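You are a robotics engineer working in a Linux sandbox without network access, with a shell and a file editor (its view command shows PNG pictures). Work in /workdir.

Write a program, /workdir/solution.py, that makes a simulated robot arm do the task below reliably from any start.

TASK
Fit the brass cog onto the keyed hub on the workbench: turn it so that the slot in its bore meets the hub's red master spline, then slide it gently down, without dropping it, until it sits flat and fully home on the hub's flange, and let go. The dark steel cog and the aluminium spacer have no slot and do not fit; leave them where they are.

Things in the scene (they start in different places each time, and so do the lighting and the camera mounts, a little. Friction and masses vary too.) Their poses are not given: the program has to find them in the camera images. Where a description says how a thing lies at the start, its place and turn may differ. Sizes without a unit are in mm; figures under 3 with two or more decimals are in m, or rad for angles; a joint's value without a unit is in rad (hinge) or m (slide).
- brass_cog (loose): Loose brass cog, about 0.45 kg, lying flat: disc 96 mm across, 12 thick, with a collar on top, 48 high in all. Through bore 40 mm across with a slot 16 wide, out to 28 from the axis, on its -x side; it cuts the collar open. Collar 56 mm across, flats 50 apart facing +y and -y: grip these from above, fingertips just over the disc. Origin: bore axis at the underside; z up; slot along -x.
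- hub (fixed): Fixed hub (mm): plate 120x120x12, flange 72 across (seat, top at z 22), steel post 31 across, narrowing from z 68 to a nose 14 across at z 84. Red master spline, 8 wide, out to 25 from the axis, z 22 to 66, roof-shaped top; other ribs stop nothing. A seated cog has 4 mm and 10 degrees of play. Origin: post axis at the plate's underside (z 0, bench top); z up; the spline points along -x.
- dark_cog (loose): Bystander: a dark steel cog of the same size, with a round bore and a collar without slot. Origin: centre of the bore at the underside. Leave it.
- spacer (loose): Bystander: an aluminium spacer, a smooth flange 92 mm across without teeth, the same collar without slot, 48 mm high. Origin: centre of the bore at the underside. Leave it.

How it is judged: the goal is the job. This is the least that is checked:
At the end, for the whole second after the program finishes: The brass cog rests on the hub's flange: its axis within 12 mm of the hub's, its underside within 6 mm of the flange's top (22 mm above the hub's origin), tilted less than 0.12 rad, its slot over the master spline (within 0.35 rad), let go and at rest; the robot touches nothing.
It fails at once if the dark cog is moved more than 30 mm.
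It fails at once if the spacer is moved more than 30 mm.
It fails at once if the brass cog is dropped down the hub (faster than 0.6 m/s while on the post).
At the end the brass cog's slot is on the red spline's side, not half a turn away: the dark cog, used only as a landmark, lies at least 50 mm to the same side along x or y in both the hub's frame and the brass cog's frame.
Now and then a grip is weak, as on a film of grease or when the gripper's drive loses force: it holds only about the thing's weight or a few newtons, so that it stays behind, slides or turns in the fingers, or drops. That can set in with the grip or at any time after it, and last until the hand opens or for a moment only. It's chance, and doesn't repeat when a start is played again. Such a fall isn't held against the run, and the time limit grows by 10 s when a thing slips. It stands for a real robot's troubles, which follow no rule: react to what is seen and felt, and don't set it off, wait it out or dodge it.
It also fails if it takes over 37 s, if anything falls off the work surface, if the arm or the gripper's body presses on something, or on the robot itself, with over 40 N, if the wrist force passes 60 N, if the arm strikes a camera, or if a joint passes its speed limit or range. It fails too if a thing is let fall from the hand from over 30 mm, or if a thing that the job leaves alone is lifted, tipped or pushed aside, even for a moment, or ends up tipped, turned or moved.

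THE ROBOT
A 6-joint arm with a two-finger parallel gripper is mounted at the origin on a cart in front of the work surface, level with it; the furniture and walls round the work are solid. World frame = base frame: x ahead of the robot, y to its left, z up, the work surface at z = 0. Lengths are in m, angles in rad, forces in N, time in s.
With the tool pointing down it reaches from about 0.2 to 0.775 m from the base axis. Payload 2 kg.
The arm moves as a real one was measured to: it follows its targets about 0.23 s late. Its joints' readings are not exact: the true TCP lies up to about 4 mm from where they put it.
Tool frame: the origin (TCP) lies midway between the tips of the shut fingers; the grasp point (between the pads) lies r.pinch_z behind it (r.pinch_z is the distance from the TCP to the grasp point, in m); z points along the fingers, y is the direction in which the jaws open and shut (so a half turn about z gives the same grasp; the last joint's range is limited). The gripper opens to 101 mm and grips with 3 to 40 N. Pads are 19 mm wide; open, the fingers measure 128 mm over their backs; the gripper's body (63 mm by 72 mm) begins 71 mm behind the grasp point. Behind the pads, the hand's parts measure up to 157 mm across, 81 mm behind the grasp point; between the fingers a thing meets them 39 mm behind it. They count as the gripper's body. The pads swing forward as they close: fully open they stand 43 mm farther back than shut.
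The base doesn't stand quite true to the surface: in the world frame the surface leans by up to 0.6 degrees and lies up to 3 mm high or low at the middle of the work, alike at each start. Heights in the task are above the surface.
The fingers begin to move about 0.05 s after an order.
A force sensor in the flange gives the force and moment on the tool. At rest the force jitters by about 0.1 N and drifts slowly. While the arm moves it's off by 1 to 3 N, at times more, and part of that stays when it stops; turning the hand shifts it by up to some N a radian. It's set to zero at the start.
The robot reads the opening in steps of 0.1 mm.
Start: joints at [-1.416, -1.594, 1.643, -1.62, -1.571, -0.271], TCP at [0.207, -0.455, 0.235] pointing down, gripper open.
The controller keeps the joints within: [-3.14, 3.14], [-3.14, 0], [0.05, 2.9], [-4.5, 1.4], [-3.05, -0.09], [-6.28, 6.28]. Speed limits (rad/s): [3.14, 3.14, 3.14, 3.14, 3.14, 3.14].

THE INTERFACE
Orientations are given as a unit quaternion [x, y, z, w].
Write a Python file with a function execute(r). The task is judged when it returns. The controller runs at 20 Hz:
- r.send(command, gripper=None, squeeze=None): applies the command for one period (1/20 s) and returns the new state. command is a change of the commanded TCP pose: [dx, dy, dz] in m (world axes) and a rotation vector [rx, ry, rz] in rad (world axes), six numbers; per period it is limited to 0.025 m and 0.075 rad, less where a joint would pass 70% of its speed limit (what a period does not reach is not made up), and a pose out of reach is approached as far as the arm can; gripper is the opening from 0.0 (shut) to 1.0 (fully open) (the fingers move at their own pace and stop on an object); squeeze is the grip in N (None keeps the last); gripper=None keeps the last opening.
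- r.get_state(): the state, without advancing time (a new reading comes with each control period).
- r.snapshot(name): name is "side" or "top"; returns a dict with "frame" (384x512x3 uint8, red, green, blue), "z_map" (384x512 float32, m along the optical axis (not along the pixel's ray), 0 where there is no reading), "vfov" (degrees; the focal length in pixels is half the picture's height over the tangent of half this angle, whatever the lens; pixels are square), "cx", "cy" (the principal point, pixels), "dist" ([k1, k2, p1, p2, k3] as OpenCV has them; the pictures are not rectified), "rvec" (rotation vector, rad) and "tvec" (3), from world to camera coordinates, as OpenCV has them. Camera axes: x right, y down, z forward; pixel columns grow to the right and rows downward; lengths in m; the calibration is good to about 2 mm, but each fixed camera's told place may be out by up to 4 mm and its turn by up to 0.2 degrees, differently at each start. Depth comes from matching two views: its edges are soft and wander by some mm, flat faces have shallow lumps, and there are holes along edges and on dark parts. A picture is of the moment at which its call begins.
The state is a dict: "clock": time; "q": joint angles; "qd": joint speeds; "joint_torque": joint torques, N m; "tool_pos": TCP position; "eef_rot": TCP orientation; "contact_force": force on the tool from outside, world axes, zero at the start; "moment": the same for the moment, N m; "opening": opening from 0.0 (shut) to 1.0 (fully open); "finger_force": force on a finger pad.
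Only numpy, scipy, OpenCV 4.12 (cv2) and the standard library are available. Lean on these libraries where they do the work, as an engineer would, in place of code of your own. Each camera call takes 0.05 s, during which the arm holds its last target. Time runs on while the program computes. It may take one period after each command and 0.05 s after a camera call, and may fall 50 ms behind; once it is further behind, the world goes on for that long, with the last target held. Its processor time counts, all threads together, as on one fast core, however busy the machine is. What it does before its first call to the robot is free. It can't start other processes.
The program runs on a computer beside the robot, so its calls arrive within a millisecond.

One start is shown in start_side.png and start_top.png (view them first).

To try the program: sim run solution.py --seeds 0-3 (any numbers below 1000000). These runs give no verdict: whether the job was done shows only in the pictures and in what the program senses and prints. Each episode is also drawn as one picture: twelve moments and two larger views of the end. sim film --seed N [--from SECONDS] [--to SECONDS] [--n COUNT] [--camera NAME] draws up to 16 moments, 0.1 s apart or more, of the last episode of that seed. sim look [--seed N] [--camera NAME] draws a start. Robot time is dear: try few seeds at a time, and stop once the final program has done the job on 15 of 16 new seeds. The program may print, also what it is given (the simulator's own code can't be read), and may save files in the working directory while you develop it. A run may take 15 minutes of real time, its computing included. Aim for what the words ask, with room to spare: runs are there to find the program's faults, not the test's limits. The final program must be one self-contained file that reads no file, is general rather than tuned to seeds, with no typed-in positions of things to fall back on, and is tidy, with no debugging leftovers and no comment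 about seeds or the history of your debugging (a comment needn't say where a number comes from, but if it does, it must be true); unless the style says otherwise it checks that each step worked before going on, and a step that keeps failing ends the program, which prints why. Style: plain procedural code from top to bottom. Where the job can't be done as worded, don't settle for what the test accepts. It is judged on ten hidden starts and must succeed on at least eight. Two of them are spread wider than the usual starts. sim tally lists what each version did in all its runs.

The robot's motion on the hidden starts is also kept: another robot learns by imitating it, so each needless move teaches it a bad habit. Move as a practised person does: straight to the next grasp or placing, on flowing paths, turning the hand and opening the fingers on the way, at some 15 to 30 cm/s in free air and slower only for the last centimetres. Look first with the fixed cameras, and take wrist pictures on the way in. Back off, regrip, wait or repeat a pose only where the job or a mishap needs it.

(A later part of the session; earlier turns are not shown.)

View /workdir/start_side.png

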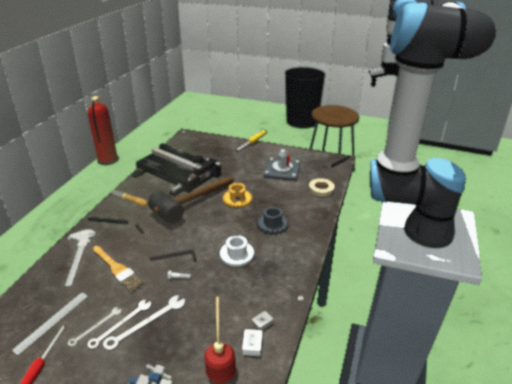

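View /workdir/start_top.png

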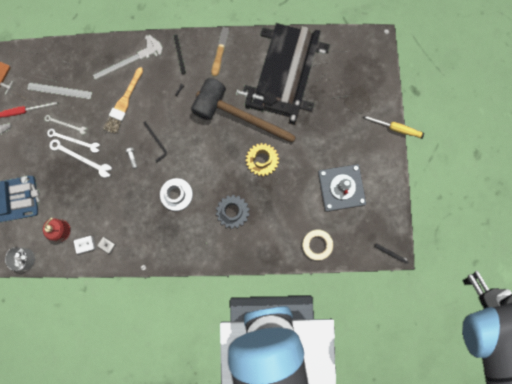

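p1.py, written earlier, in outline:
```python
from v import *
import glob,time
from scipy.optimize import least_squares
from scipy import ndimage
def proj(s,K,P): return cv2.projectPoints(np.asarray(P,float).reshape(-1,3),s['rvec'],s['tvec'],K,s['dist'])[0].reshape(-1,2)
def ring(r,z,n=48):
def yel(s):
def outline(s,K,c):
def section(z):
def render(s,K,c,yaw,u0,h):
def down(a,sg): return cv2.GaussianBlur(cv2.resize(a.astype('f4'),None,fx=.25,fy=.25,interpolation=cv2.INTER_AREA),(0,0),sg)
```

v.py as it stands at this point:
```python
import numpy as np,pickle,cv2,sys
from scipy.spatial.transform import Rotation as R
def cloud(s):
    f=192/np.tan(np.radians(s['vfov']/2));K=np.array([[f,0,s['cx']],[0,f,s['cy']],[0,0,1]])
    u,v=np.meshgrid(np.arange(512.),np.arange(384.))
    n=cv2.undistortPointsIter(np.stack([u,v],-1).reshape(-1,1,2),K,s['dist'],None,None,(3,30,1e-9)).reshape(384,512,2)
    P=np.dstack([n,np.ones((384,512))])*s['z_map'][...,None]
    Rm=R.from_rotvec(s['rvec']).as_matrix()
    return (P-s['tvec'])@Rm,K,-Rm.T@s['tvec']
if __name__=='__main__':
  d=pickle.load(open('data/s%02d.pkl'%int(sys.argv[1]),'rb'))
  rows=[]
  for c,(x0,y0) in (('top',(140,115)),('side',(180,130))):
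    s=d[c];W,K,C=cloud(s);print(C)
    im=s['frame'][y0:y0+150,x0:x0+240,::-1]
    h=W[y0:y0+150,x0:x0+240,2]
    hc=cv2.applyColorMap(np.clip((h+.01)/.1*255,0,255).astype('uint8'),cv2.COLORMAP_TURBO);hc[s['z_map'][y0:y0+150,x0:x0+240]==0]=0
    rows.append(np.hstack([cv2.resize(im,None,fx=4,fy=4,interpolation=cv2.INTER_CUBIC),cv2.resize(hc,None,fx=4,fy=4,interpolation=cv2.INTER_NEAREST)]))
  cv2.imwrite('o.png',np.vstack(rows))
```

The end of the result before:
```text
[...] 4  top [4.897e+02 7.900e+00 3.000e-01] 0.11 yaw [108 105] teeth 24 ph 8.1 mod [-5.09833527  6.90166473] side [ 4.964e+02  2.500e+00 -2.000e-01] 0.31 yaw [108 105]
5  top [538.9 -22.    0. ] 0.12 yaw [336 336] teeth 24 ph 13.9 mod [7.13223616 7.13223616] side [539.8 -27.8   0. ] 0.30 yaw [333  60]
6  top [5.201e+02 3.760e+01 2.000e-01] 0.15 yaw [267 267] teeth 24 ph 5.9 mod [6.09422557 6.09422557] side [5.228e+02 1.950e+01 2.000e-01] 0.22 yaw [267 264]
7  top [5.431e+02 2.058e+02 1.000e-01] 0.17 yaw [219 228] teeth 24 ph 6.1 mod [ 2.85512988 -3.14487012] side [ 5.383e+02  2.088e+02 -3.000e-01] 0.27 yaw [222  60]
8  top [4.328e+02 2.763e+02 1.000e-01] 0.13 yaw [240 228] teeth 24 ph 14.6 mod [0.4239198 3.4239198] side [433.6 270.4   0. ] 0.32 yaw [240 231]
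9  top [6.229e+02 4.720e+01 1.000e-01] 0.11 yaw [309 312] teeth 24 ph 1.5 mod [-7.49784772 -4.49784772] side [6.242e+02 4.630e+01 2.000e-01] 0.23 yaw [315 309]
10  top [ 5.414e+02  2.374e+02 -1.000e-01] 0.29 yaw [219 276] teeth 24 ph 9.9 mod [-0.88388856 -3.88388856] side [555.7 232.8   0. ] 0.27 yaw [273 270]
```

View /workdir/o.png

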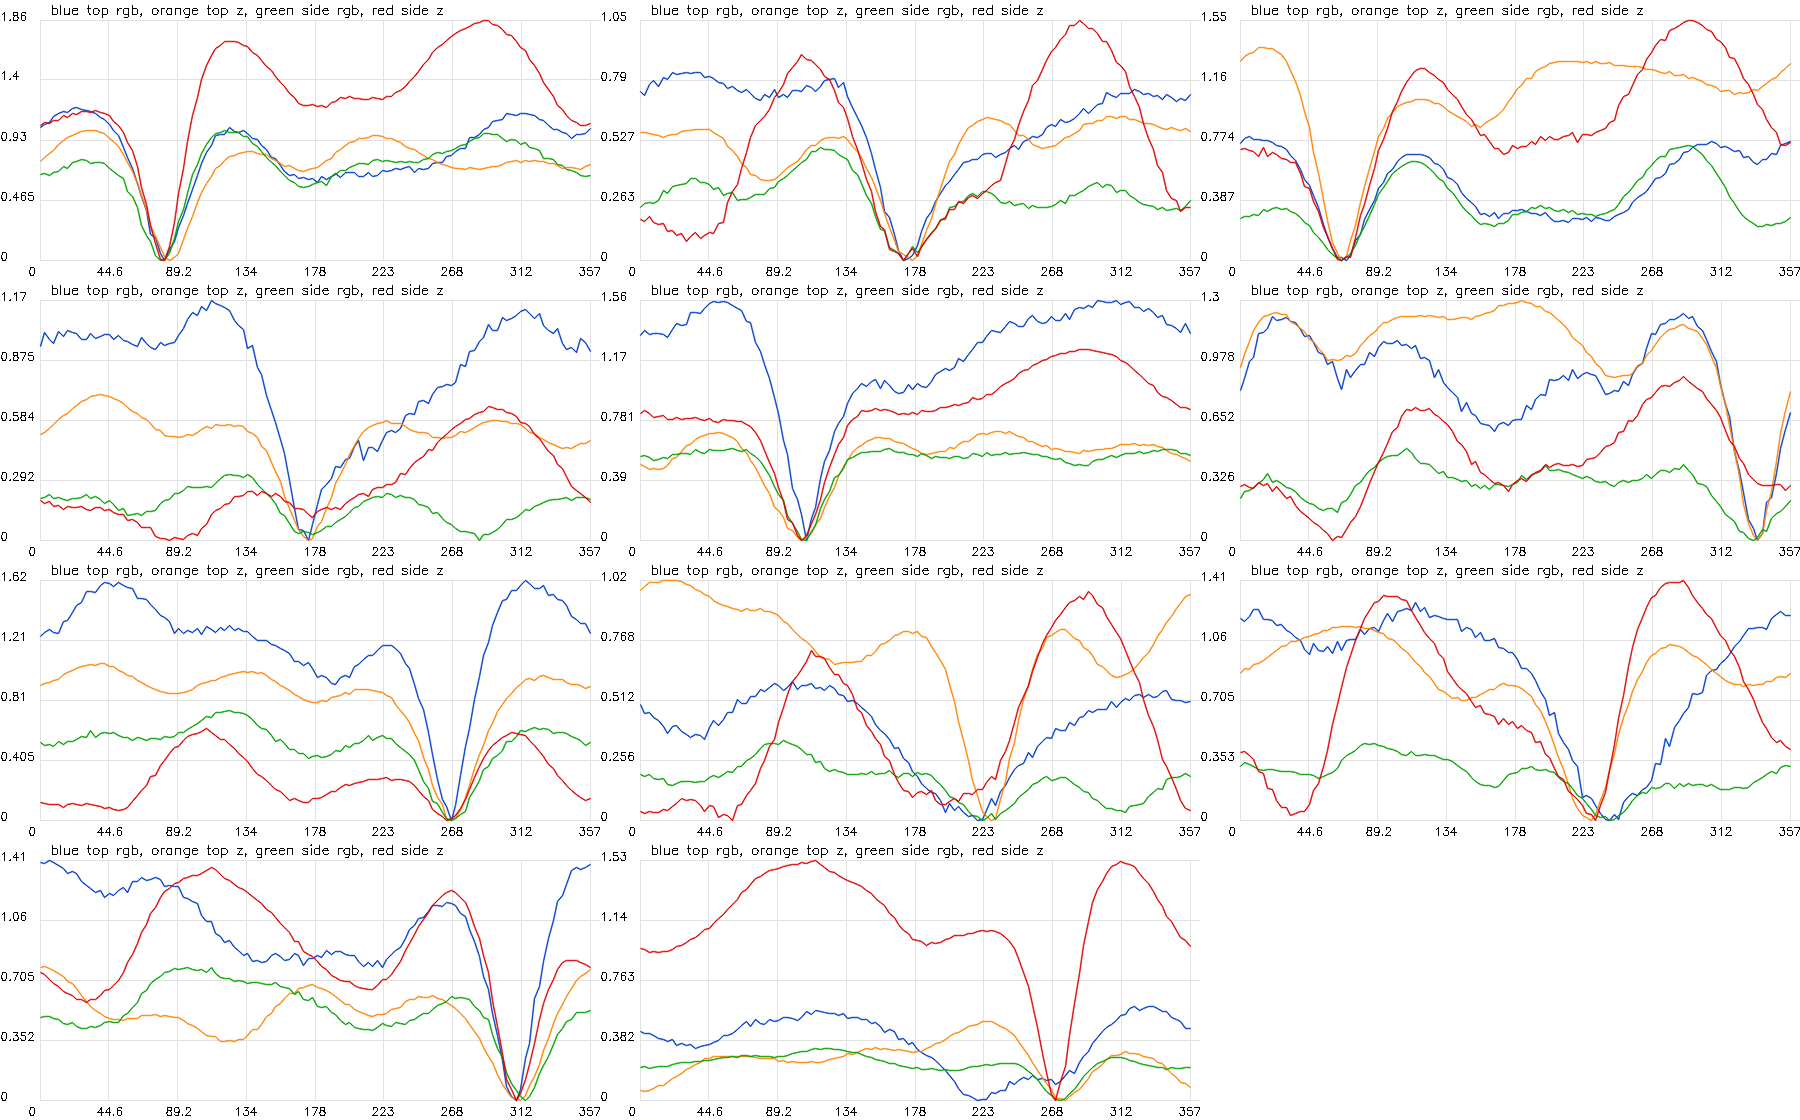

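```bash
cd /workdir; cat > p2.py <<'E'
from p1 import *
def find_hub(d):
    s=d['top'];W,K,C=cloud(s);f=s['frame'].astype('f4')
    red=(f[...,0]-np.maximum(f[...,1],f[...,2])*1.35>15)&(abs(f[...,1]-f[...,2])<18)&(W[...,2]>.02)&(W[...,2]<.1)&(s['z_map']>0)
    l,n=ndimage.label(red);best=None
    for k in range(1,n+1):
        p=np.median(W[l==k],0);near=(np.linalg.norm(W[...,:2]-p[:2],axis=2)<.04)&(W[...,2]>.062)&(s['z_map']>0)
        if (l==k).sum()<60 and near.sum()>10 and p[0]>.3 and p[0]<.7: best=(np.median(W[near],0),p,(l==k).sum())
    return best
def bolts(s,K,c,yaw,a=.047):
    g=s['frame'].min(2).astype('f4');g=cv2.GaussianBlur(g,(0,0),1)-cv2.GaussianBlur(g,(0,0),3)
    def pts(p): return np.c_[p[0]+p[3]*2**.5*np.cos(p[2]+np.pi/4+np.arange(4)*np.pi/2),p[1]+p[3]*2**.5*np.sin(p[2]+np.pi/4+np.arange(4)*np.pi/2),np.full(4,.015)]
    sc=lambda p:-ndimage.map_coordinates(g,proj(s,K,pts(p)).T[::-1],order=1).sum()
    ys=[yaw] if yaw is not None else np.radians(np.arange(0,90,3))
    rg=np.arange(-.008,.0081,.002)*(1 if yaw is None else 2.5)
    p=min(([c[0]+x,c[1]+y,t,a] for x in rg for y in rg for t in ys),key=sc)
    from scipy.optimize import minimize
    g=ndimage.spline_filter(g);sc=lambda p:-ndimage.map_coordinates(g,proj(s,K,pts(p)).T[::-1],order=3,prefilter=False).sum()
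    o=minimize(sc,p,method='Nelder-Mead',options=dict(initial_simplex=np.vstack([p,p+np.diag([.002,.002,.03,.002])]),xatol=1e-5))
    return o.x,o.fun
if __name__=='__main__':
  for i,f in enumerate(sorted(glob.glob('data/s*.pkl'))):
    d=pickle.load(open(f,'rb'));c,p,n=find_hub(d)
    s=d['top'];W,K,C=cloud(s);a,fa=bolts(s,K,c,None)
    s=d['side'];W,K,C=cloud(s);b,fb=bolts(s,K,a,a[2])
    k=[1e3,1e3,57.3,1e3]
    print(i,n,(c*1e3).round(),(a*k).round(1),round(fa),(b*k).round(1),round(fb),'diff',((b-a)*k).round(1),np.degrees(np.arctan2(*(a[:2]-p[:2])[::-1])).round())
E
python3 p2.py
```

```text
0 2 [422. 622.  71.] [415.8 630.1  19.9  45.5] -63 [399.3 635.3  30.9  46. ] -55 diff [-16.4   5.2  11.    0.5] -143.0
1 1 [414. 626.  73.] [409.3 633.3  19.7  45.5] -61 [415.7 610.1  13.5  38.5] -64 diff [  6.4 -23.2  -6.2  -7. ] -132.0
2 2 [429. 638.  73.] [415.6 632.6  20.2  46.2] -77 [409.1 641.5  24.   45.1] -51 diff [-6.5  8.9  3.8 -1.1] -115.0
3 2 [425. 625.  77.] [ 4.275e+02  6.122e+02 -5.000e-01  4.260e+01] -64 [429.  610.7   0.9  44.3] -72 diff [ 1.5 -1.5  1.4  1.6] -92.0
4 15 [ 488. -179.   74.] [ 490.7 -182.    56.2   48.2] -273 [ 498.7 -188.7   56.8   49.4] -111 diff [ 8.1 -6.7  0.7  1.2] -35.0
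5 11 [ 596. -214.   75.] [ 600.4 -218.4   80.1   48.4] -268 [ 600.5 -226.1   79.9   48.9] -112 diff [ 0.2 -7.7 -0.1  0.5] -15.0
6 1 [414. 615.  70.] [404.  607.4  87.5  44.9] -72 [402.2 596.1  89.7  46.1] -66 diff [ -1.8 -11.3   2.3   1.3] 10.0
7 2 [425. 622.  78.] [417.5 630.5  19.9  45.4] -64 [402.5 635.3  30.5  45.4] -58 diff [-15.    4.8  10.6  -0. ] -125.0
8 1 [413. 620.  71.] [411.9 629.6  19.8  45.6] -63 [403.8 631.1  29.8  45.9] -63 diff [-8.1  1.5 10.   0.3] 56.0
9 1 [417. 620.  68.] [412.6 631.4  20.   45.9] -58 [400.8 634.2  31.9  46.5] -50 diff [-11.8   2.8  12.    0.6] 94.0
10 17 [ 499. -267.   76.] [ 502.9 -270.6   52.3   48.4] -286 [ 521.  -277.3   55.    48.9] -117 diff [18.1 -6.7  2.7  0.5] -39.0
```

```bash
cd /workdir; cat > vis.py <<'E'
import cv2
import numpy as np
from scipy import ndimage
from scipy.optimize import least_squares, minimize
from scipy.spatial.transform import Rotation

def ring(radius, z, n=48):
    a = np.arange(n) * 2 * np.pi / n
    return np.c_[radius * np.cos(a), radius * np.sin(a), np.full(n, z)]

def turn(yaw): return Rotation.from_euler("z", yaw).as_matrix()
def wrap(a, period=2*np.pi): return (a + period / 2) % period - period / 2
RAYS = {}
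def look(r, name):
    view = dict(r.snapshot(name))
    focal = view["frame"].shape[0] / 2 / np.tan(np.radians(view["vfov"] / 2))
    view["K"] = np.array([[focal, 0, view["cx"]], [0, focal, view["cy"]], [0, 0, 1]])
    if name not in RAYS:
        rows, cols = np.indices(view["z_map"].shape, dtype=np.float32)
        flat = cv2.undistortPoints(np.dstack([cols, rows]).reshape(-1, 1, 2), view["K"], view["dist"])
        RAYS[name] = np.dstack([flat.reshape(*rows.shape, 2), np.ones_like(rows)])
    depth = np.where(view["z_map"] > 0, view["z_map"], np.nan)
    view["points"] = (RAYS[name] * depth[..., None] - view["tvec"]) @ cv2.Rodrigues(view["rvec"])[0]
    rgb = view["frame"].astype(np.float32)
    view["brass"] = np.minimum(rgb[..., 0], rgb[..., 1]) - rgb[..., 2]
    return view
def project(view, points):
    return cv2.projectPoints(np.reshape(points, (-1, 3)).astype(float), view["rvec"], view["tvec"], view["K"], view["dist"])[0][:, 0]
def sample(image, pixels):
    return ndimage.map_coordinates(image, pixels.T[::-1], order=1)
def bench_height(view, xy):
    p = view["points"][::2, ::2].reshape(-1, 3)
    p = p[(np.hypot(*(p[:, :2] - xy).T) < 0.17) & (abs(p[:, 2]) < 0.015)]
    return np.median(p[abs(p[:,2]-np.median(p[:, 2]))<.006,2])
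def rough_hub(top):
    cell=.005
    p = top["points"].reshape(-1, 3); p = p[(np.hypot(p[:,0],p[:,1])<.85)&(p[:,0]>0)]
    ij=((p[:,:2]+[0,.85])/cell).astype(int);shape=(171,341);k=np.ravel_multi_index(ij.T,shape)
    H=(np.bincount(k,p[:,2],171*341)/np.maximum(np.bincount(k,minlength=171*341),1)).reshape(shape).astype('f4')
    rad=np.hypot(*(np.indices((23,23))-11))*cell
    T=np.interp(rad,[.007,.0155,.022,.036,.04],[.084,.066,.025,.022,.012]).astype('f4')
    e=cv2.matchTemplate(H,T,cv2.TM_SQDIFF);i=np.unravel_index(e.argmin(),e.shape)
    e2=e.copy();e2[max(i[0]-10,0):i[0]+10,max(i[1]-10,0):i[1]+10]=9
    return (np.array(i)+11.5)*cell-[0,.85],np.sqrt(e.min()/T.size),np.sqrt(e2.min()/T.size)
def fit_bolts(view, xy, reach, yaws):
    grey = view["frame"].min(axis=2).astype(np.float32)
    spots = cv2.GaussianBlur(grey, (0, 0), 1) - cv2.GaussianBlur(grey, (0, 0), 3)
    z = bench_height(view, xy)
    def darkness(poses):
        poses = np.reshape(poses, (-1, 3, 1))
        a = poses[:, 2] + np.pi / 4 + np.arange(4) * np.pi / 2
        bolts = np.stack([poses[:, 0] + .0679 * np.cos(a), poses[:, 1] + .0679 * np.sin(a), 0*a + z + 0.015], -1)
        return -sample(spots, project(view, bolts)).reshape(-1, 4).sum(1)
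    steps = np.arange(-reach, reach + 1e-6, 0.002)
    grid = np.stack(np.meshgrid(xy[0] + steps, xy[1] + steps, yaws), -1).reshape(-1, 3)
    p = grid[darkness(grid).argmin()]
    o = minimize(lambda p: darkness(p)[0], p, method="Nelder-Mead", options=dict(initial_simplex=p + np.r_[[[0, 0, 0]], np.diag([.002, .002, .03])], xatol=2e-4, fatol=.1))
    return np.r_[o.x[:2], z], o.x[2], o.fun
def find_hub(top, side):
    xy,e1,e2=rough_hub(top)
    a,yaw,fa=fit_bolts(top,xy,.006,np.radians(np.arange(0,90,3)))
    b,_,fb=fit_bolts(side,a[:2],.024,[yaw])
    sc=[]
    for k in range(4):
        P=a+np.array([[-x,0,z] for x in(.018,.023) for z in np.linspace(.03,.064,8)])@turn(yaw+k*np.pi/2).T
        sc.append(sum(sample(v['frame'][...,0].astype('f4')-v['frame'][...,1],project(v,P-a+o)).mean() for v,o in((top,a),(side,b))))
    return a,b,wrap(yaw+np.argmax(sc)*np.pi/2),(e1,e2,fa,fb,np.round(sc))
import p1
def find_cog(top,side):
    W=top['points'];m=(top['brass']>55)&(W[...,0]>.3)&(W[...,0]<.67)&(abs(W[...,1])<.31)&(W[...,2]>.005);c=np.median(W[m],0)
    res=[];e=0
    for s in(top,side):
        K=s['K'];z=bench_height(s,c[:2]);c[2]=z;sup=(p1.outline(s,K,c)@p1.DIRS.T).max(0)
        o=least_squares(lambda p:(project(s,p1.HULL+[p[0],p[1],z])@p1.DIRS.T).max(0)-sup,c[:2],loss='soft_l1',f_scale=.3,x_scale=.003)
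        cc=np.r_[o.x,z];res.append(cc)
        if s is top:
            v=sample(s['brass'],project(s,cc+ring(.045,.009,360)));yaws=(-np.angle(np.fft.rfft(v)[24])+np.pi+2*np.pi*np.arange(24))/24
        e=e+p1.yawcost(s,K,np.nan_to_num(s['points']),cc,yaws).sum(1)
    return res[0],res[1],wrap(yaws[e.argmin()]),np.sort(e-e.min())[1:3]
if __name__=='__main__':
    import glob,pickle,time,types
    np.set_printoptions(suppress=True,precision=3,linewidth=200)
    for f in sorted(glob.glob('data/s*.pkl')):
        d=pickle.load(open(f,'rb'));r=types.SimpleNamespace(snapshot=d.get);t=time.process_time()
        top,side=look(r,'top'),look(r,'side');a,b,y,i=find_hub(top,side);t1=time.process_time();c=find_cog(top,side)
        print((a*1e3).round(1),((b-a)*1e3).round(1),round(np.degrees(y),1),np.array(i[:4]),i[4],'|',((c[1]-c[0])*1e3).round(1),round(np.degrees(c[2]),1),c[3],round(t1-t,2),round(time.process_time()-t1,2))
E
OMP_NUM_THREADS=1 OPENBLAS_NUM_THREADS=1 python3 vis.py
```

```text
[ 576.8 -263.     4.9] [-2.3 -6.1 -8.9] -39.2 [   0.007    0.017 -249.551  -55.621] [ 11.  -5.  -2. 137.] | [-3.7 -1.7 -7.3] 79.4 [1.868 2.019] 0.07 0.04
[ 583.5 -132.7    1.5] [ 1.1 -8.4  2.3] 36.8 [   0.007    0.018 -220.28  -118.058] [98. -2.  2. -1.] | [ 2.2 -8.7  2.6] 171.5 [0.504 0.855] 0.04 0.05
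[ 588.7 -195.3    4.8] [ 5.  -0.6 -6.6] -33.0 [   0.008    0.016 -251.922 -148.054] [ 50.   0.  -0. 167.] | [ 1.2  2.7 -4.3] 66.8 [1.289 1.474] 0.04 0.04
[ 615.7 -285.4   -0.5] [ 2.6 -2.5  4.7] -17.5 [   0.008    0.018 -265.112  -90.399] [27.  4. 13. 90.] | [ 1.2 -5.1  5.1] 171.1 [0.385 0.796] 0.04 0.04
[ 491.2 -181.9   -1. ] [  9.3 -11.6  -3. ] -33.8 [   0.008    0.019 -262.286 -100.872] [ 42.   5.   5. 157.] | [  7.7 -10.3  -1.1] 105.6 [1.416 1.529] 0.04 0.04
[ 599.3 -217.5    3.1] [-0.7 -0.1  2. ] -10.6 [   0.007    0.018 -252.415 -102.208] [ 15.   6.   6. 108.] | [-1.1  1.4  2.8] -23.6 [1.225 1.284] 0.04 0.04
[ 533.3 -209.6    4.5] [ 1.5 -7.2  3.4] 23.3 [   0.008    0.017 -291.604 -143.889] [130.   1.   4.   4.] | [  0.9 -10.8   2.1] -91.6 [1.005 1.71 ] 0.03 0.04
[ 591.9 -129.7    7.1] [  1.2  -1.  -11.3] 22.1 [   0.011    0.015 -290.804 -160.539] [108.  -7.  -2.  -7.] | [-2.1 -0.3 -8.9] -136.3 [0.378 0.473] 0.03 0.04
[ 547.4 -214.2    3.6] [  1.2 -10.3  -1.2] -21.9 [   0.007    0.016 -245.385  -88.913] [ 28.  -5.  -6. 121.] | [ 0.9 -5.6 -1.2] -127.9 [0.576 1.187] 0.03 0.04
[ 610.  -281.9    3.8] [ 3.4 -0.3 -3.5] -27.9 [   0.008    0.016 -228.569  -71.326] [ 21.  -7.  -2. 111.] | [ 2.  -0.6 -3.3] -51.0 [1.495 1.769] 0.03 0.04
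[ 501.9 -268.9    4.5] [18.3 -2.2 -2.3] -37.8 [   0.008    0.017 -273.784 -108.804] [ 57.  -4.  -2. 162.] | [14.4 -3.5 -0.5] -87.6 [0.749 1.263] 0.03 0.04
```

```bash
cd /workdir; (sed -n '/^def proj/,/^if __name__/p' p1.py | grep -v '^if __name__' | sed 's/^def ring/def ring_/' > /tmp/p1body; echo "from scipy.spatial.transform import Rotation as R"; sed '/^if __name__/,$d; /^import p1/,$d' vis.py; cat /tmp/p1body; sed -n '/^def find_cog/,/^if __name__/p' vis.py | grep -v '^if __name__' | sed 's/p1\.//g'; cat <<'E'
import pickle
def execute(r):
    log=[];snaps=[]
    s=r.get_state();A=dict(p=s['tool_pos'].copy(),yaw=Rotation.from_quat(s['eef_rot']).as_euler('xyz')[2])
    def step(p,yaw,**k):
        s=r.send(np.r_[p-A['p'],0,0,yaw-A['yaw']],**k);A['p']=np.array(p);A['yaw']=yaw;log.append((s,A['p'],yaw));return s
    def snap():
        s=r.get_state();a=r.snapshot('side');s2=r.get_state();snaps.append((s,a,s2,r.snapshot('top')))
    def go(p,yaw,T,**k):
        p0,y0=A['p'],A['yaw'];n=int(T*20)
        for i in range(1,n+1):
            u=i/n;u=u*u*(3-2*u);step(p0+u*(np.array(p)-p0),y0+u*(yaw-y0),**k)
    def hold(n,**k):
        for i in range(n): step(A['p'],A['yaw'],**k)
    snap();r0=type('X',(),{'snapshot':staticmethod(lambda n:snaps[0][1 if n=='side' else 3])})
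    top,side=look(r0,'top'),look(r0,'side');a,b,hy,_=find_hub(top,side);c,d,cy,_=find_cog(top,side)
    print(a,b,hy,c,d,cy,r.get_state()['clock'])
    hub=(a+b)/2;cog=(c+d)/2
    g=A['yaw']+wrap(cy-A['yaw'],np.pi);pl=g+wrap(hy-cy)
    go([*cog[:2],.12],g,2.5,gripper=.82,squeeze=40);go([*cog[:2],.014],g,1);hold(6)
    hold(16,gripper=0);snap()
    go([*cog[:2],.125],g,1);go([*((cog+hub)/2)[:2],.125],(g+pl)/2,1.7);snap();go([*hub[:2],.125],pl,1.7);hold(6);snap()
    go([*hub[:2],.105],pl,.4);hold(6);snap();f0=r.get_state()['contact_force']
    while A['p'][2]>.02:
        s=r.get_state();f=s['contact_force']-f0
        if f[2]>14: break
        step(A['p']+np.r_[np.clip(f[:2]*.00003,-.0004,.0004)*(np.hypot(*f[:2])>3),-.001 if A['p'][2]>.045 and f[2]<4 else -.0004],pl)
    hold(8);snap();go(A['p']+[0,0,.002],pl,.2);hold(12,gripper=.75);go(A['p']+[0,0,.1],pl,1);hold(4);snap()
    pickle.dump((log,snaps,(a,b,hy,c,d,cy)),open('/workdir/data/e%d.pkl'%int(a[0]*1e3),'wb'))
E
) > exp1.py; sim run exp1.py --seeds 0; ls data pics
```

```text
seed 0: ran (18.6 s, 0.1 s of it while the program computed)
  peaks (forces smoothed over 0.04 s; joint_speed as a share of its limit): {'wrist_N': 26.45, 'joint_speed': 0.43}
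  printed:
    [ 0.5767641  -0.26300757  0.00474675] [ 0.57450258 -0.26923174 -0.00413125] -0.6837526138210777 [0.53487687 0.12855648 0.00305172] [ 0.5312132   0.12705365 -0.00411791] 1.3862160626373967 0.2
seed 0 drawn, picture: /workdir/pics/film_13_0.png
1 run
data:
e576.pkl
s00.pkl
s01.pkl
s02.pkl
s03.pkl
s04.pkl
s05.pkl
s06.pkl
s07.pkl
s08.pkl
s09.pkl
s10.pkl

pics:
film_13_0.png
look_1.png
look_10.png
look_11.png
look_12.png
look_13.png
look_14.png
look_3.png
look_4.png
look_5.png
look_6.png
look_7.png
look_8.png
look_9.png
```

View /workdir/pics/film_13_0.png

```bash
cd /workdir; cat > a1.py <<'E'
import pickle,numpy as np,pl,cv2,sys
from p1 import *
np.set_printoptions(suppress=True,precision=2,linewidth=200)
log,snaps,info=pickle.load(open(sys.argv[1],'rb'))
t=np.array([l[0]['clock'] for l in log]);g=lambda k:np.array([l[0][k] for l in log]);cmd=np.array([l[1] for l in log])
pl.grid([pl.plot(t,np.c_[cmd[:,2],g('tool_pos')[:,2]],'z',900),pl.plot(t,g('contact_force'),'F',900),pl.plot(t,g('moment'),'M',900),pl.plot(t,np.c_[g('opening')*101,g('finger_force')],'open',900)],2,'o2.png')
for i in range(len(t)):
    if 3<t[i]<5.5 or t[i]>10.9: print('%.2f'%t[i],cmd[i]*1e3,g('tool_pos')[i]*1e3,g('contact_force')[i],g('moment')[i],'%.1f %.1f'%(g('opening')[i]*101,g('finger_force')[i])) if i%2==0 else 0
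ims=[]
for s,a,s2,b in snaps[1:]:
    col=[]
    for v in(a,b):
        W,K,C=cloud(v);u=proj(v,K,s['tool_pos'])[0].astype(int);col.append(cv2.resize(v['frame'][u[1]-45:u[1]+45,u[0]-40:u[0]+40,::-1],None,fx=4,fy=4,interpolation=cv2.INTER_CUBIC))
    ims.append(np.vstack(col))
pl.grid(ims,6)
E
python3 a1.py data/e576.pkl
```

View /workdir/o.png

View /workdir/o2.png

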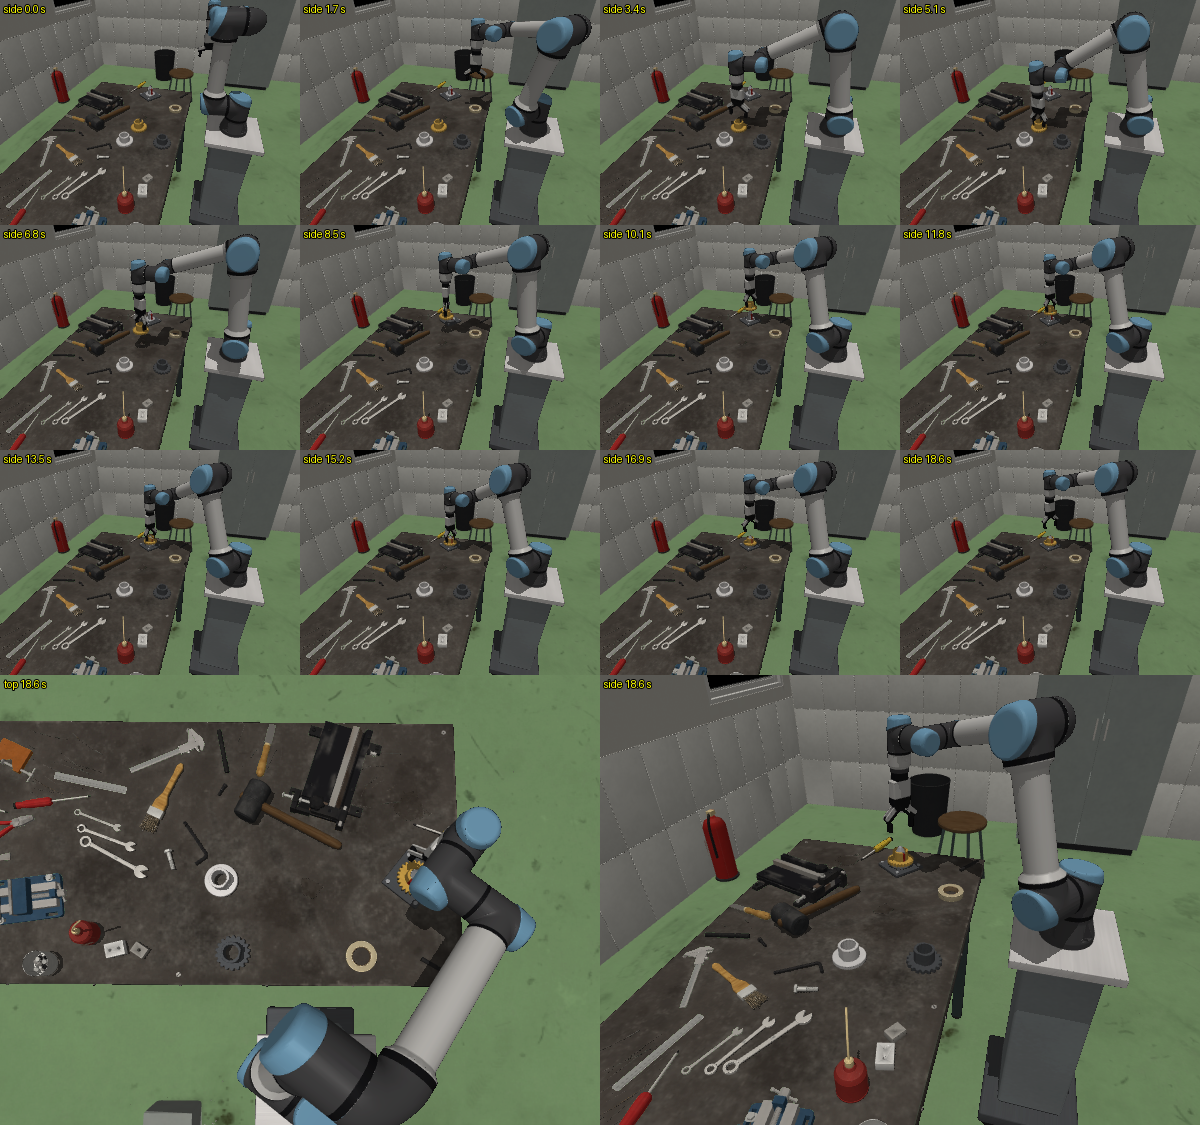

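```text
3.05 [533.05 127.81  90.13] [532.65 126.73 112.17] [ 2.81 -1.97  1.2 ] [-0.04 -0.12  0.01] 82.8 0.0
3.15 [533.05 127.81  74.92] [533.08 127.35 102.96] [ 2.97 -1.35 -0.08] [-0.04 -0.09 -0.01] 82.8 0.0
3.25 [533.05 127.81  59.08] [533.32 127.61  90.91] [ 2.86 -1.74  0.99] [-0.04 -0.09  0.  ] 82.8 0.0
3.35 [533.05 127.81  43.87] [533.45 127.72  76.89] [ 2.21 -2.76  0.65] [-0.05 -0.08 -0.  ] 82.8 0.0
3.45 [533.05 127.81  30.56] [533.49 127.77  62.06] [ 2.15 -1.33  1.19] [-0.05 -0.09 -0.01] 82.8 0.0
3.55 [533.05 127.81  20.44] [533.45 127.79  47.66] [ 3.16 -2.27 -0.94] [-0.03 -0.09  0.01] 82.8 0.0
3.65 [533.05 127.81  14.77] [533.33 127.79  34.92] [ 2.   -1.36 -0.76] [-0.03 -0.1   0.  ] 82.8 0.0
3.75 [533.05 127.81  14.  ] [533.16 127.79  25.1 ] [ 2.64 -1.23 -0.84] [-0.03 -0.08 -0.  ] 82.8 0.0
3.85 [533.05 127.81  14.  ] [533.04 127.79  19.17] [ 2.96 -1.54  0.05] [-0.05 -0.1   0.  ] 82.8 0.0
3.95 [533.05 127.81  14.  ] [533.02 127.8   16.26] [ 2.5  -0.98 -0.23] [-0.03 -0.09  0.  ] 82.8 0.0
4.05 [533.05 127.81  14.  ] [533.03 127.8   14.96] [ 2.54 -1.19  0.01] [-0.03 -0.09  0.01] 82.8 0.0
4.15 [533.05 127.81  14.  ] [533.04 127.8   14.41] [ 2.41 -0.96 -0.14] [-0.03 -0.11  0.01] 71.5 0.0
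4.25 [533.05 127.81  14.  ] [533.04 127.8   14.17] [ 2.77 -1.08  0.05] [-0.03 -0.1  -0.01] 58.8 0.0
4.35 [533.05 127.81  14.  ] [533.46 127.79  14.49] [ 1.95 -1.46  8.93] [-0.02  0.29  0.  ] 49.4 42.3
4.45 [533.05 127.81  14.  ] [533.44 127.79  14.48] [ 2.53 -1.26  5.8 ] [-0.04  0.15  0.01] 49.4 41.8
4.55 [533.05 127.81  14.  ] [533.44 127.79  14.47] [ 2.52 -1.26  6.19] [-0.05  0.18  0.  ] 49.4 41.8
4.65 [533.05 127.81  14.  ] [533.44 127.79  14.47] [ 2.57 -1.17  6.07] [-0.05  0.19  0.01] 49.4 41.8
4.75 [533.05 127.81  14.  ] [533.44 127.79  14.47] [ 2.47 -1.63  6.42] [-0.05  0.2  -0.01] 49.4 41.9
4.95 [533.05 127.81  14.8 ] [533.44 127.79  14.47] [ 2.5  -1.26  6.07] [-0.06  0.2   0.01] 49.4 41.9
5.05 [533.05 127.81  20.74] [533.24 127.79  14.57] [ 3.05 -1.43 -2.65] [-0.04 -0.28  0.01] 49.4 40.9
5.15 [533.05 127.81  31.34] [532.55 127.8   16.24] [ 1.39 -1.75 -6.42] [-0.06 -0.07 -0.  ] 49.4 40.9
5.25 [533.05 127.81  45.27] [532.55 127.79  21.94] [ 2.51 -3.01 -5.44] [-0.07 -0.1   0.01] 49.4 40.9
5.35 [533.05 127.81  61.2 ] [532.67 127.8   31.39] [ 2.86 -1.13 -4.67] [-0.05 -0.1  -0.  ] 49.4 40.9
5.45 [533.05 127.81  77.8 ] [532.85 127.79  43.93] [ 2.14 -1.51 -5.12] [-0.07 -0.1   0.  ] 49.4 40.9
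10.95 [ 575.63 -266.12   98.  ] [ 575.38 -265.93  101.62] [  0.71 -10.02  -4.63] [-0.34 -0.02  0.09] 49.4 40.7
11.05 [ 575.63 -266.12   96.  ] [ 575.37 -265.93   99.79] [ 1.01 -9.73 -4.57] [-0.35 -0.03  0.09] 49.4 40.7
11.15 [ 575.63 -266.12   94.  ] [ 575.37 -265.92   97.86] [-0.1  -9.89 -5.08] [-0.34 -0.01  0.08] 49.4 40.7
11.25 [ 575.63 -266.12   92.  ] [ 575.37 -265.92   95.9 ] [ 0.24 -9.86 -4.61] [-0.35 -0.01  0.08] 49.4 40.7
11.35 [ 575.63 -266.12   90.  ] [ 575.37 -265.92   93.91] [-0.14 -9.94 -4.63] [-0.34 -0.01  0.09] 49.4 40.7
11.45 [ 575.63 -266.12   88.  ] [ 575.37 -265.92   91.92] [  0.19 -10.05  -5.19] [-0.35 -0.02  0.08] 49.4 40.7
11.55 [ 575.63 -266.12   86.  ] [ 575.36 -265.92   89.92] [ 0.51 -9.61 -4.57] [-0.34 -0.02  0.08] 49.4 40.7
11.65 [ 575.63 -266.12   84.  ] [ 575.36 -265.92   87.92] [ 0.49 -9.72 -3.89] [-0.35 -0.02  0.1 ] 49.4 40.7
11.75 [ 575.63 -266.12   82.  ] [ 575.36 -265.92   85.92] [  0.7  -10.66  -4.39] [-0.35 -0.03  0.09] 49.4 40.7
11.85 [ 575.63 -266.12   80.  ] [ 575.36 -265.92   83.92] [  0.2  -10.32  -4.3 ] [-0.34 -0.03  0.09] 49.4 40.7
11.95 [ 575.63 -266.12   78.  ] [ 575.36 -265.92   81.93] [  1.38 -10.19  -5.03] [-0.34 -0.03  0.08] 49.4 40.7
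12.05 [ 575.63 -266.12   76.  ] [ 575.36 -265.92   79.93] [ 0.23 -9.82 -5.14] [-0.35 -0.02  0.08] 49.4 40.7
12.15 [ 575.63 -266.12   74.  ] [ 575.36 -265.91   77.93] [  0.97 -10.01  -4.64] [-0.35 -0.02  0.09] 49.4 40.7
12.25 [ 575.63 -266.12   72.  ] [ 575.35 -265.91   75.92] [ 0.46 -9.25 -4.52] [-0.33 -0.02  0.09] 49.4 40.7
12.35 [ 575.63 -266.12   70.  ] [ 575.36 -265.91   73.92] [ 0.63 -9.42 -4.66] [-0.34 -0.01  0.08] 49.4 40.7
12.45 [ 575.63 -266.12   68.  ] [ 575.35 -265.92   71.93] [-0.3  -9.75 -4.12] [-0.34  0.    0.09] 49.4 40.7
12.55 [ 575.63 -266.12   66.  ] [ 575.36 -265.92   69.93] [ 0.46 -9.46 -4.09] [-0.34 -0.03  0.08] 49.4 40.7
12.65 [ 575.63 -266.12   64.  ] [ 575.36 -265.91   67.93] [ 0.58 -9.65 -4.26] [-0.35 -0.03  0.08] 49.4 40.7
12.75 [ 575.63 -266.12   62.  ] [ 575.35 -265.91   65.92] [-0.18 -9.98 -4.01] [-0.33 -0.01  0.09] 49.4 40.7
12.85 [ 575.63 -266.12   60.  ] [ 575.35 -265.91   63.93] [ 0.14 -9.85 -4.36] [-0.34 -0.03  0.07] 49.4 40.7
12.95 [ 575.63 -266.12   58.  ] [ 575.35 -265.91   61.93] [  0.25 -10.33  -4.28] [-0.35 -0.03  0.09] 49.4 40.7
13.05 [ 575.63 -266.12   56.  ] [ 575.35 -265.91   59.93] [  0.56 -10.23  -4.37] [-0.35 -0.02  0.08] 49.4 40.7
13.15 [ 575.63 -266.12   54.  ] [ 575.35 -265.91   57.93] [  0.93 -10.17  -4.55] [-0.34 -0.03  0.08] 49.4 40.7
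13.25 [ 575.63 -266.12   52.  ] [ 575.35 -265.91   55.94] [ 0.35 -9.89 -4.48] [-0.35 -0.02  0.09] 49.4 40.7
13.35 [ 575.63 -266.12   50.  ] [ 575.35 -265.9    53.94] [  0.5  -10.05  -4.21] [-0.34 -0.    0.1 ] 49.4 40.7
13.45 [ 575.63 -266.12   48.  ] [ 575.35 -265.91   51.94] [-0.2  -9.22 -3.86] [-0.33 -0.    0.08] 49.4 40.7
13.55 [ 575.63 -266.12   46.  ] [ 575.34 -265.91   49.93] [ 0.1  -9.38 -4.53] [-0.33 -0.01  0.08] 49.4 40.7
13.65 [ 575.63 -266.12   44.6 ] [ 575.34 -265.9    47.93] [ 0.07 -9.94 -4.86] [-0.35 -0.03  0.09] 49.4 40.7
13.75 [ 575.63 -266.12   43.8 ] [ 575.32 -265.89   46.09] [ 0.26 -9.78 -4.53] [-0.34 -0.02  0.08] 49.4 40.7
13.85 [ 575.63 -266.12   43.  ] [ 575.32 -265.89   44.73] [ 0.27 -9.81 -4.42] [-0.35 -0.02  0.09] 49.4 40.7
13.95 [ 575.63 -266.12   42.2 ] [ 575.33 -265.89   43.67] [-0.39 -9.69 -4.28] [-0.34 -0.    0.07] 49.4 40.7
14.05 [ 575.63 -266.12   41.4 ] [ 575.33 -265.89   42.75] [-0.09 -9.36 -4.5 ] [-0.33 -0.02  0.08] 49.4 40.7
14.15 [ 575.63 -266.12   40.6 ] [ 575.33 -265.9    41.9 ] [ 0.09 -9.13 -4.45] [-0.34 -0.01  0.08] 49.4 40.7
14.25 [ 575.63 -266.12   39.8 ] [ 575.33 -265.9    41.09] [ 0.23 -9.82 -4.29] [-0.35 -0.02  0.08] 49.4 40.7
14.35 [ 575.63 -266.12   39.  ] [ 575.34 -265.9    40.28] [ 0.32 -9.92 -4.39] [-0.34 -0.01  0.09] 49.4 40.7
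14.45 [ 575.63 -266.12   38.2 ] [ 575.34 -265.9    39.48] [ 0.16 -9.99 -4.59] [-0.35 -0.02  0.08] 49.4 40.7
14.55 [ 575.63 -266.12   37.4 ] [ 575.53 -266.04   38.99] [-0.63 -9.27  1.79] [-0.23  0.15  0.08] 49.4 41.3
14.65 [ 575.63 -266.12   36.6 ] [ 575.84 -266.26   38.75] [-1.58 -8.79  7.62] [-0.12  0.3   0.07] 49.4 41.8
14.75 [ 575.63 -266.12   36.2 ] [ 576.16 -266.48   38.56] [-2.52 -7.97 14.09] [0.01 0.54 0.07] 49.4 42.6
14.85 [ 575.63 -266.12   36.2 ] [ 576.43 -266.68   38.45] [-3.03 -7.4  19.09] [0.12 0.79 0.08] 49.4 43.2
14.95 [ 575.63 -266.12   36.2 ] [ 576.47 -266.72   38.41] [-5.22 -5.9  22.84] [0.55 1.46 0.06] 49.4 43.4
15.05 [ 575.63 -266.12   36.2 ] [ 576.48 -266.72   38.39] [-5.85 -5.48 24.68] [0.7  1.71 0.05] 49.4 43.5
15.25 [ 575.63 -266.12   36.51] [ 576.49 -266.73   38.38] [-6.41 -5.02 25.59] [0.77 1.86 0.05] 49.4 43.6
15.35 [ 575.63 -266.12   37.89] [ 576.48 -266.72   38.42] [-4.97 -6.36 22.18] [0.47 1.4  0.05] 49.4 43.6
15.45 [ 575.63 -266.12   38.2 ] [ 576.43 -266.68   38.52] [-0.5  -8.68 12.2 ] [-0.35  0.08  0.08] 49.4 42.7
15.55 [ 575.63 -266.12   38.2 ] [ 575.67 -266.14   37.72] [  0.16 -10.4   -0.05] [-0.33  0.01  0.07] 60.8 0.0
15.65 [ 575.63 -266.12   38.2 ] [ 575.64 -266.12   37.92] [  0.66 -10.36   0.32] [-0.33 -0.01  0.09] 73.4 0.0
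15.75 [ 575.63 -266.12   38.2 ] [ 575.65 -266.12   38.08] [  0.75 -10.15  -0.21] [-0.34 -0.02  0.08] 75.8 0.0
15.85 [ 575.63 -266.12   38.2 ] [ 575.64 -266.12   38.14] [ 0.47 -9.76  0.18] [-0.34 -0.02  0.09] 75.8 0.0
15.95 [ 575.63 -266.12   38.2 ] [ 575.64 -266.12   38.18] [ 0.58 -9.71  0.03] [-0.34 -0.03  0.09] 75.8 0.0
16.05 [ 575.63 -266.12   38.93] [ 575.63 -266.12   38.19] [ 0.26 -9.89 -0.12] [-0.32 -0.01  0.08] 75.8 0.0
16.15 [ 575.63 -266.12   44.27] [ 575.59 -266.08   38.45] [ 0.59 -9.97 -0.53] [-0.34 -0.02  0.08] 75.8 0.0
16.25 [ 575.63 -266.12   53.82] [ 575.55 -266.06   40.5 ] [  0.7  -10.36  -0.5 ] [-0.33 -0.01  0.08] 75.8 0.0
16.35 [ 575.63 -266.12   66.37] [ 575.55 -266.07   45.7 ] [  0.37 -10.48  -0.66] [-0.36 -0.01  0.08] 75.8 0.0
16.45 [ 575.63 -266.12   80.72] [ 575.62 -266.12   54.24] [ -0.59 -10.52  -0.71] [-0.34 -0.03  0.09] 75.8 0.0
16.55 [ 575.63 -266.12   95.68] [ 575.72 -266.19   65.54] [-0.24 -9.43 -0.79] [-0.33 -0.03  0.09] 75.8 0.0
16.65 [ 575.63 -266.12  110.02] [ 575.82 -266.26   78.71] [  0.4  -10.04  -0.18] [-0.33 -0.02  0.07] 75.8 0.0
16.75 [ 575.63 -266.12  122.57] [ 575.9  -266.32   92.67] [-0.05 -9.56 -0.07] [-0.34 -0.02  0.07] 75.8 0.0
16.85 [ 575.63 -266.12  132.12] [ 575.95 -266.35  106.27] [  0.81 -10.21   0.44] [-0.33 -0.02  0.09] 75.8 0.0
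16.95 [ 575.63 -266.12  137.47] [ 575.95 -266.35  118.32] [  0.47 -10.73  -0.37] [-0.34 -0.01  0.08] 75.8 0.0
17.05 [ 575.63 -266.12  138.2 ] [ 575.92 -266.32  127.64] [  0.93 -10.43   0.67] [-0.33 -0.02  0.07] 75.8 0.0
17.15 [ 575.63 -266.12  138.2 ] [ 575.84 -266.26  133.31] [-0.11 -9.55  0.46] [-0.32 -0.01  0.08] 75.8 0.0
```

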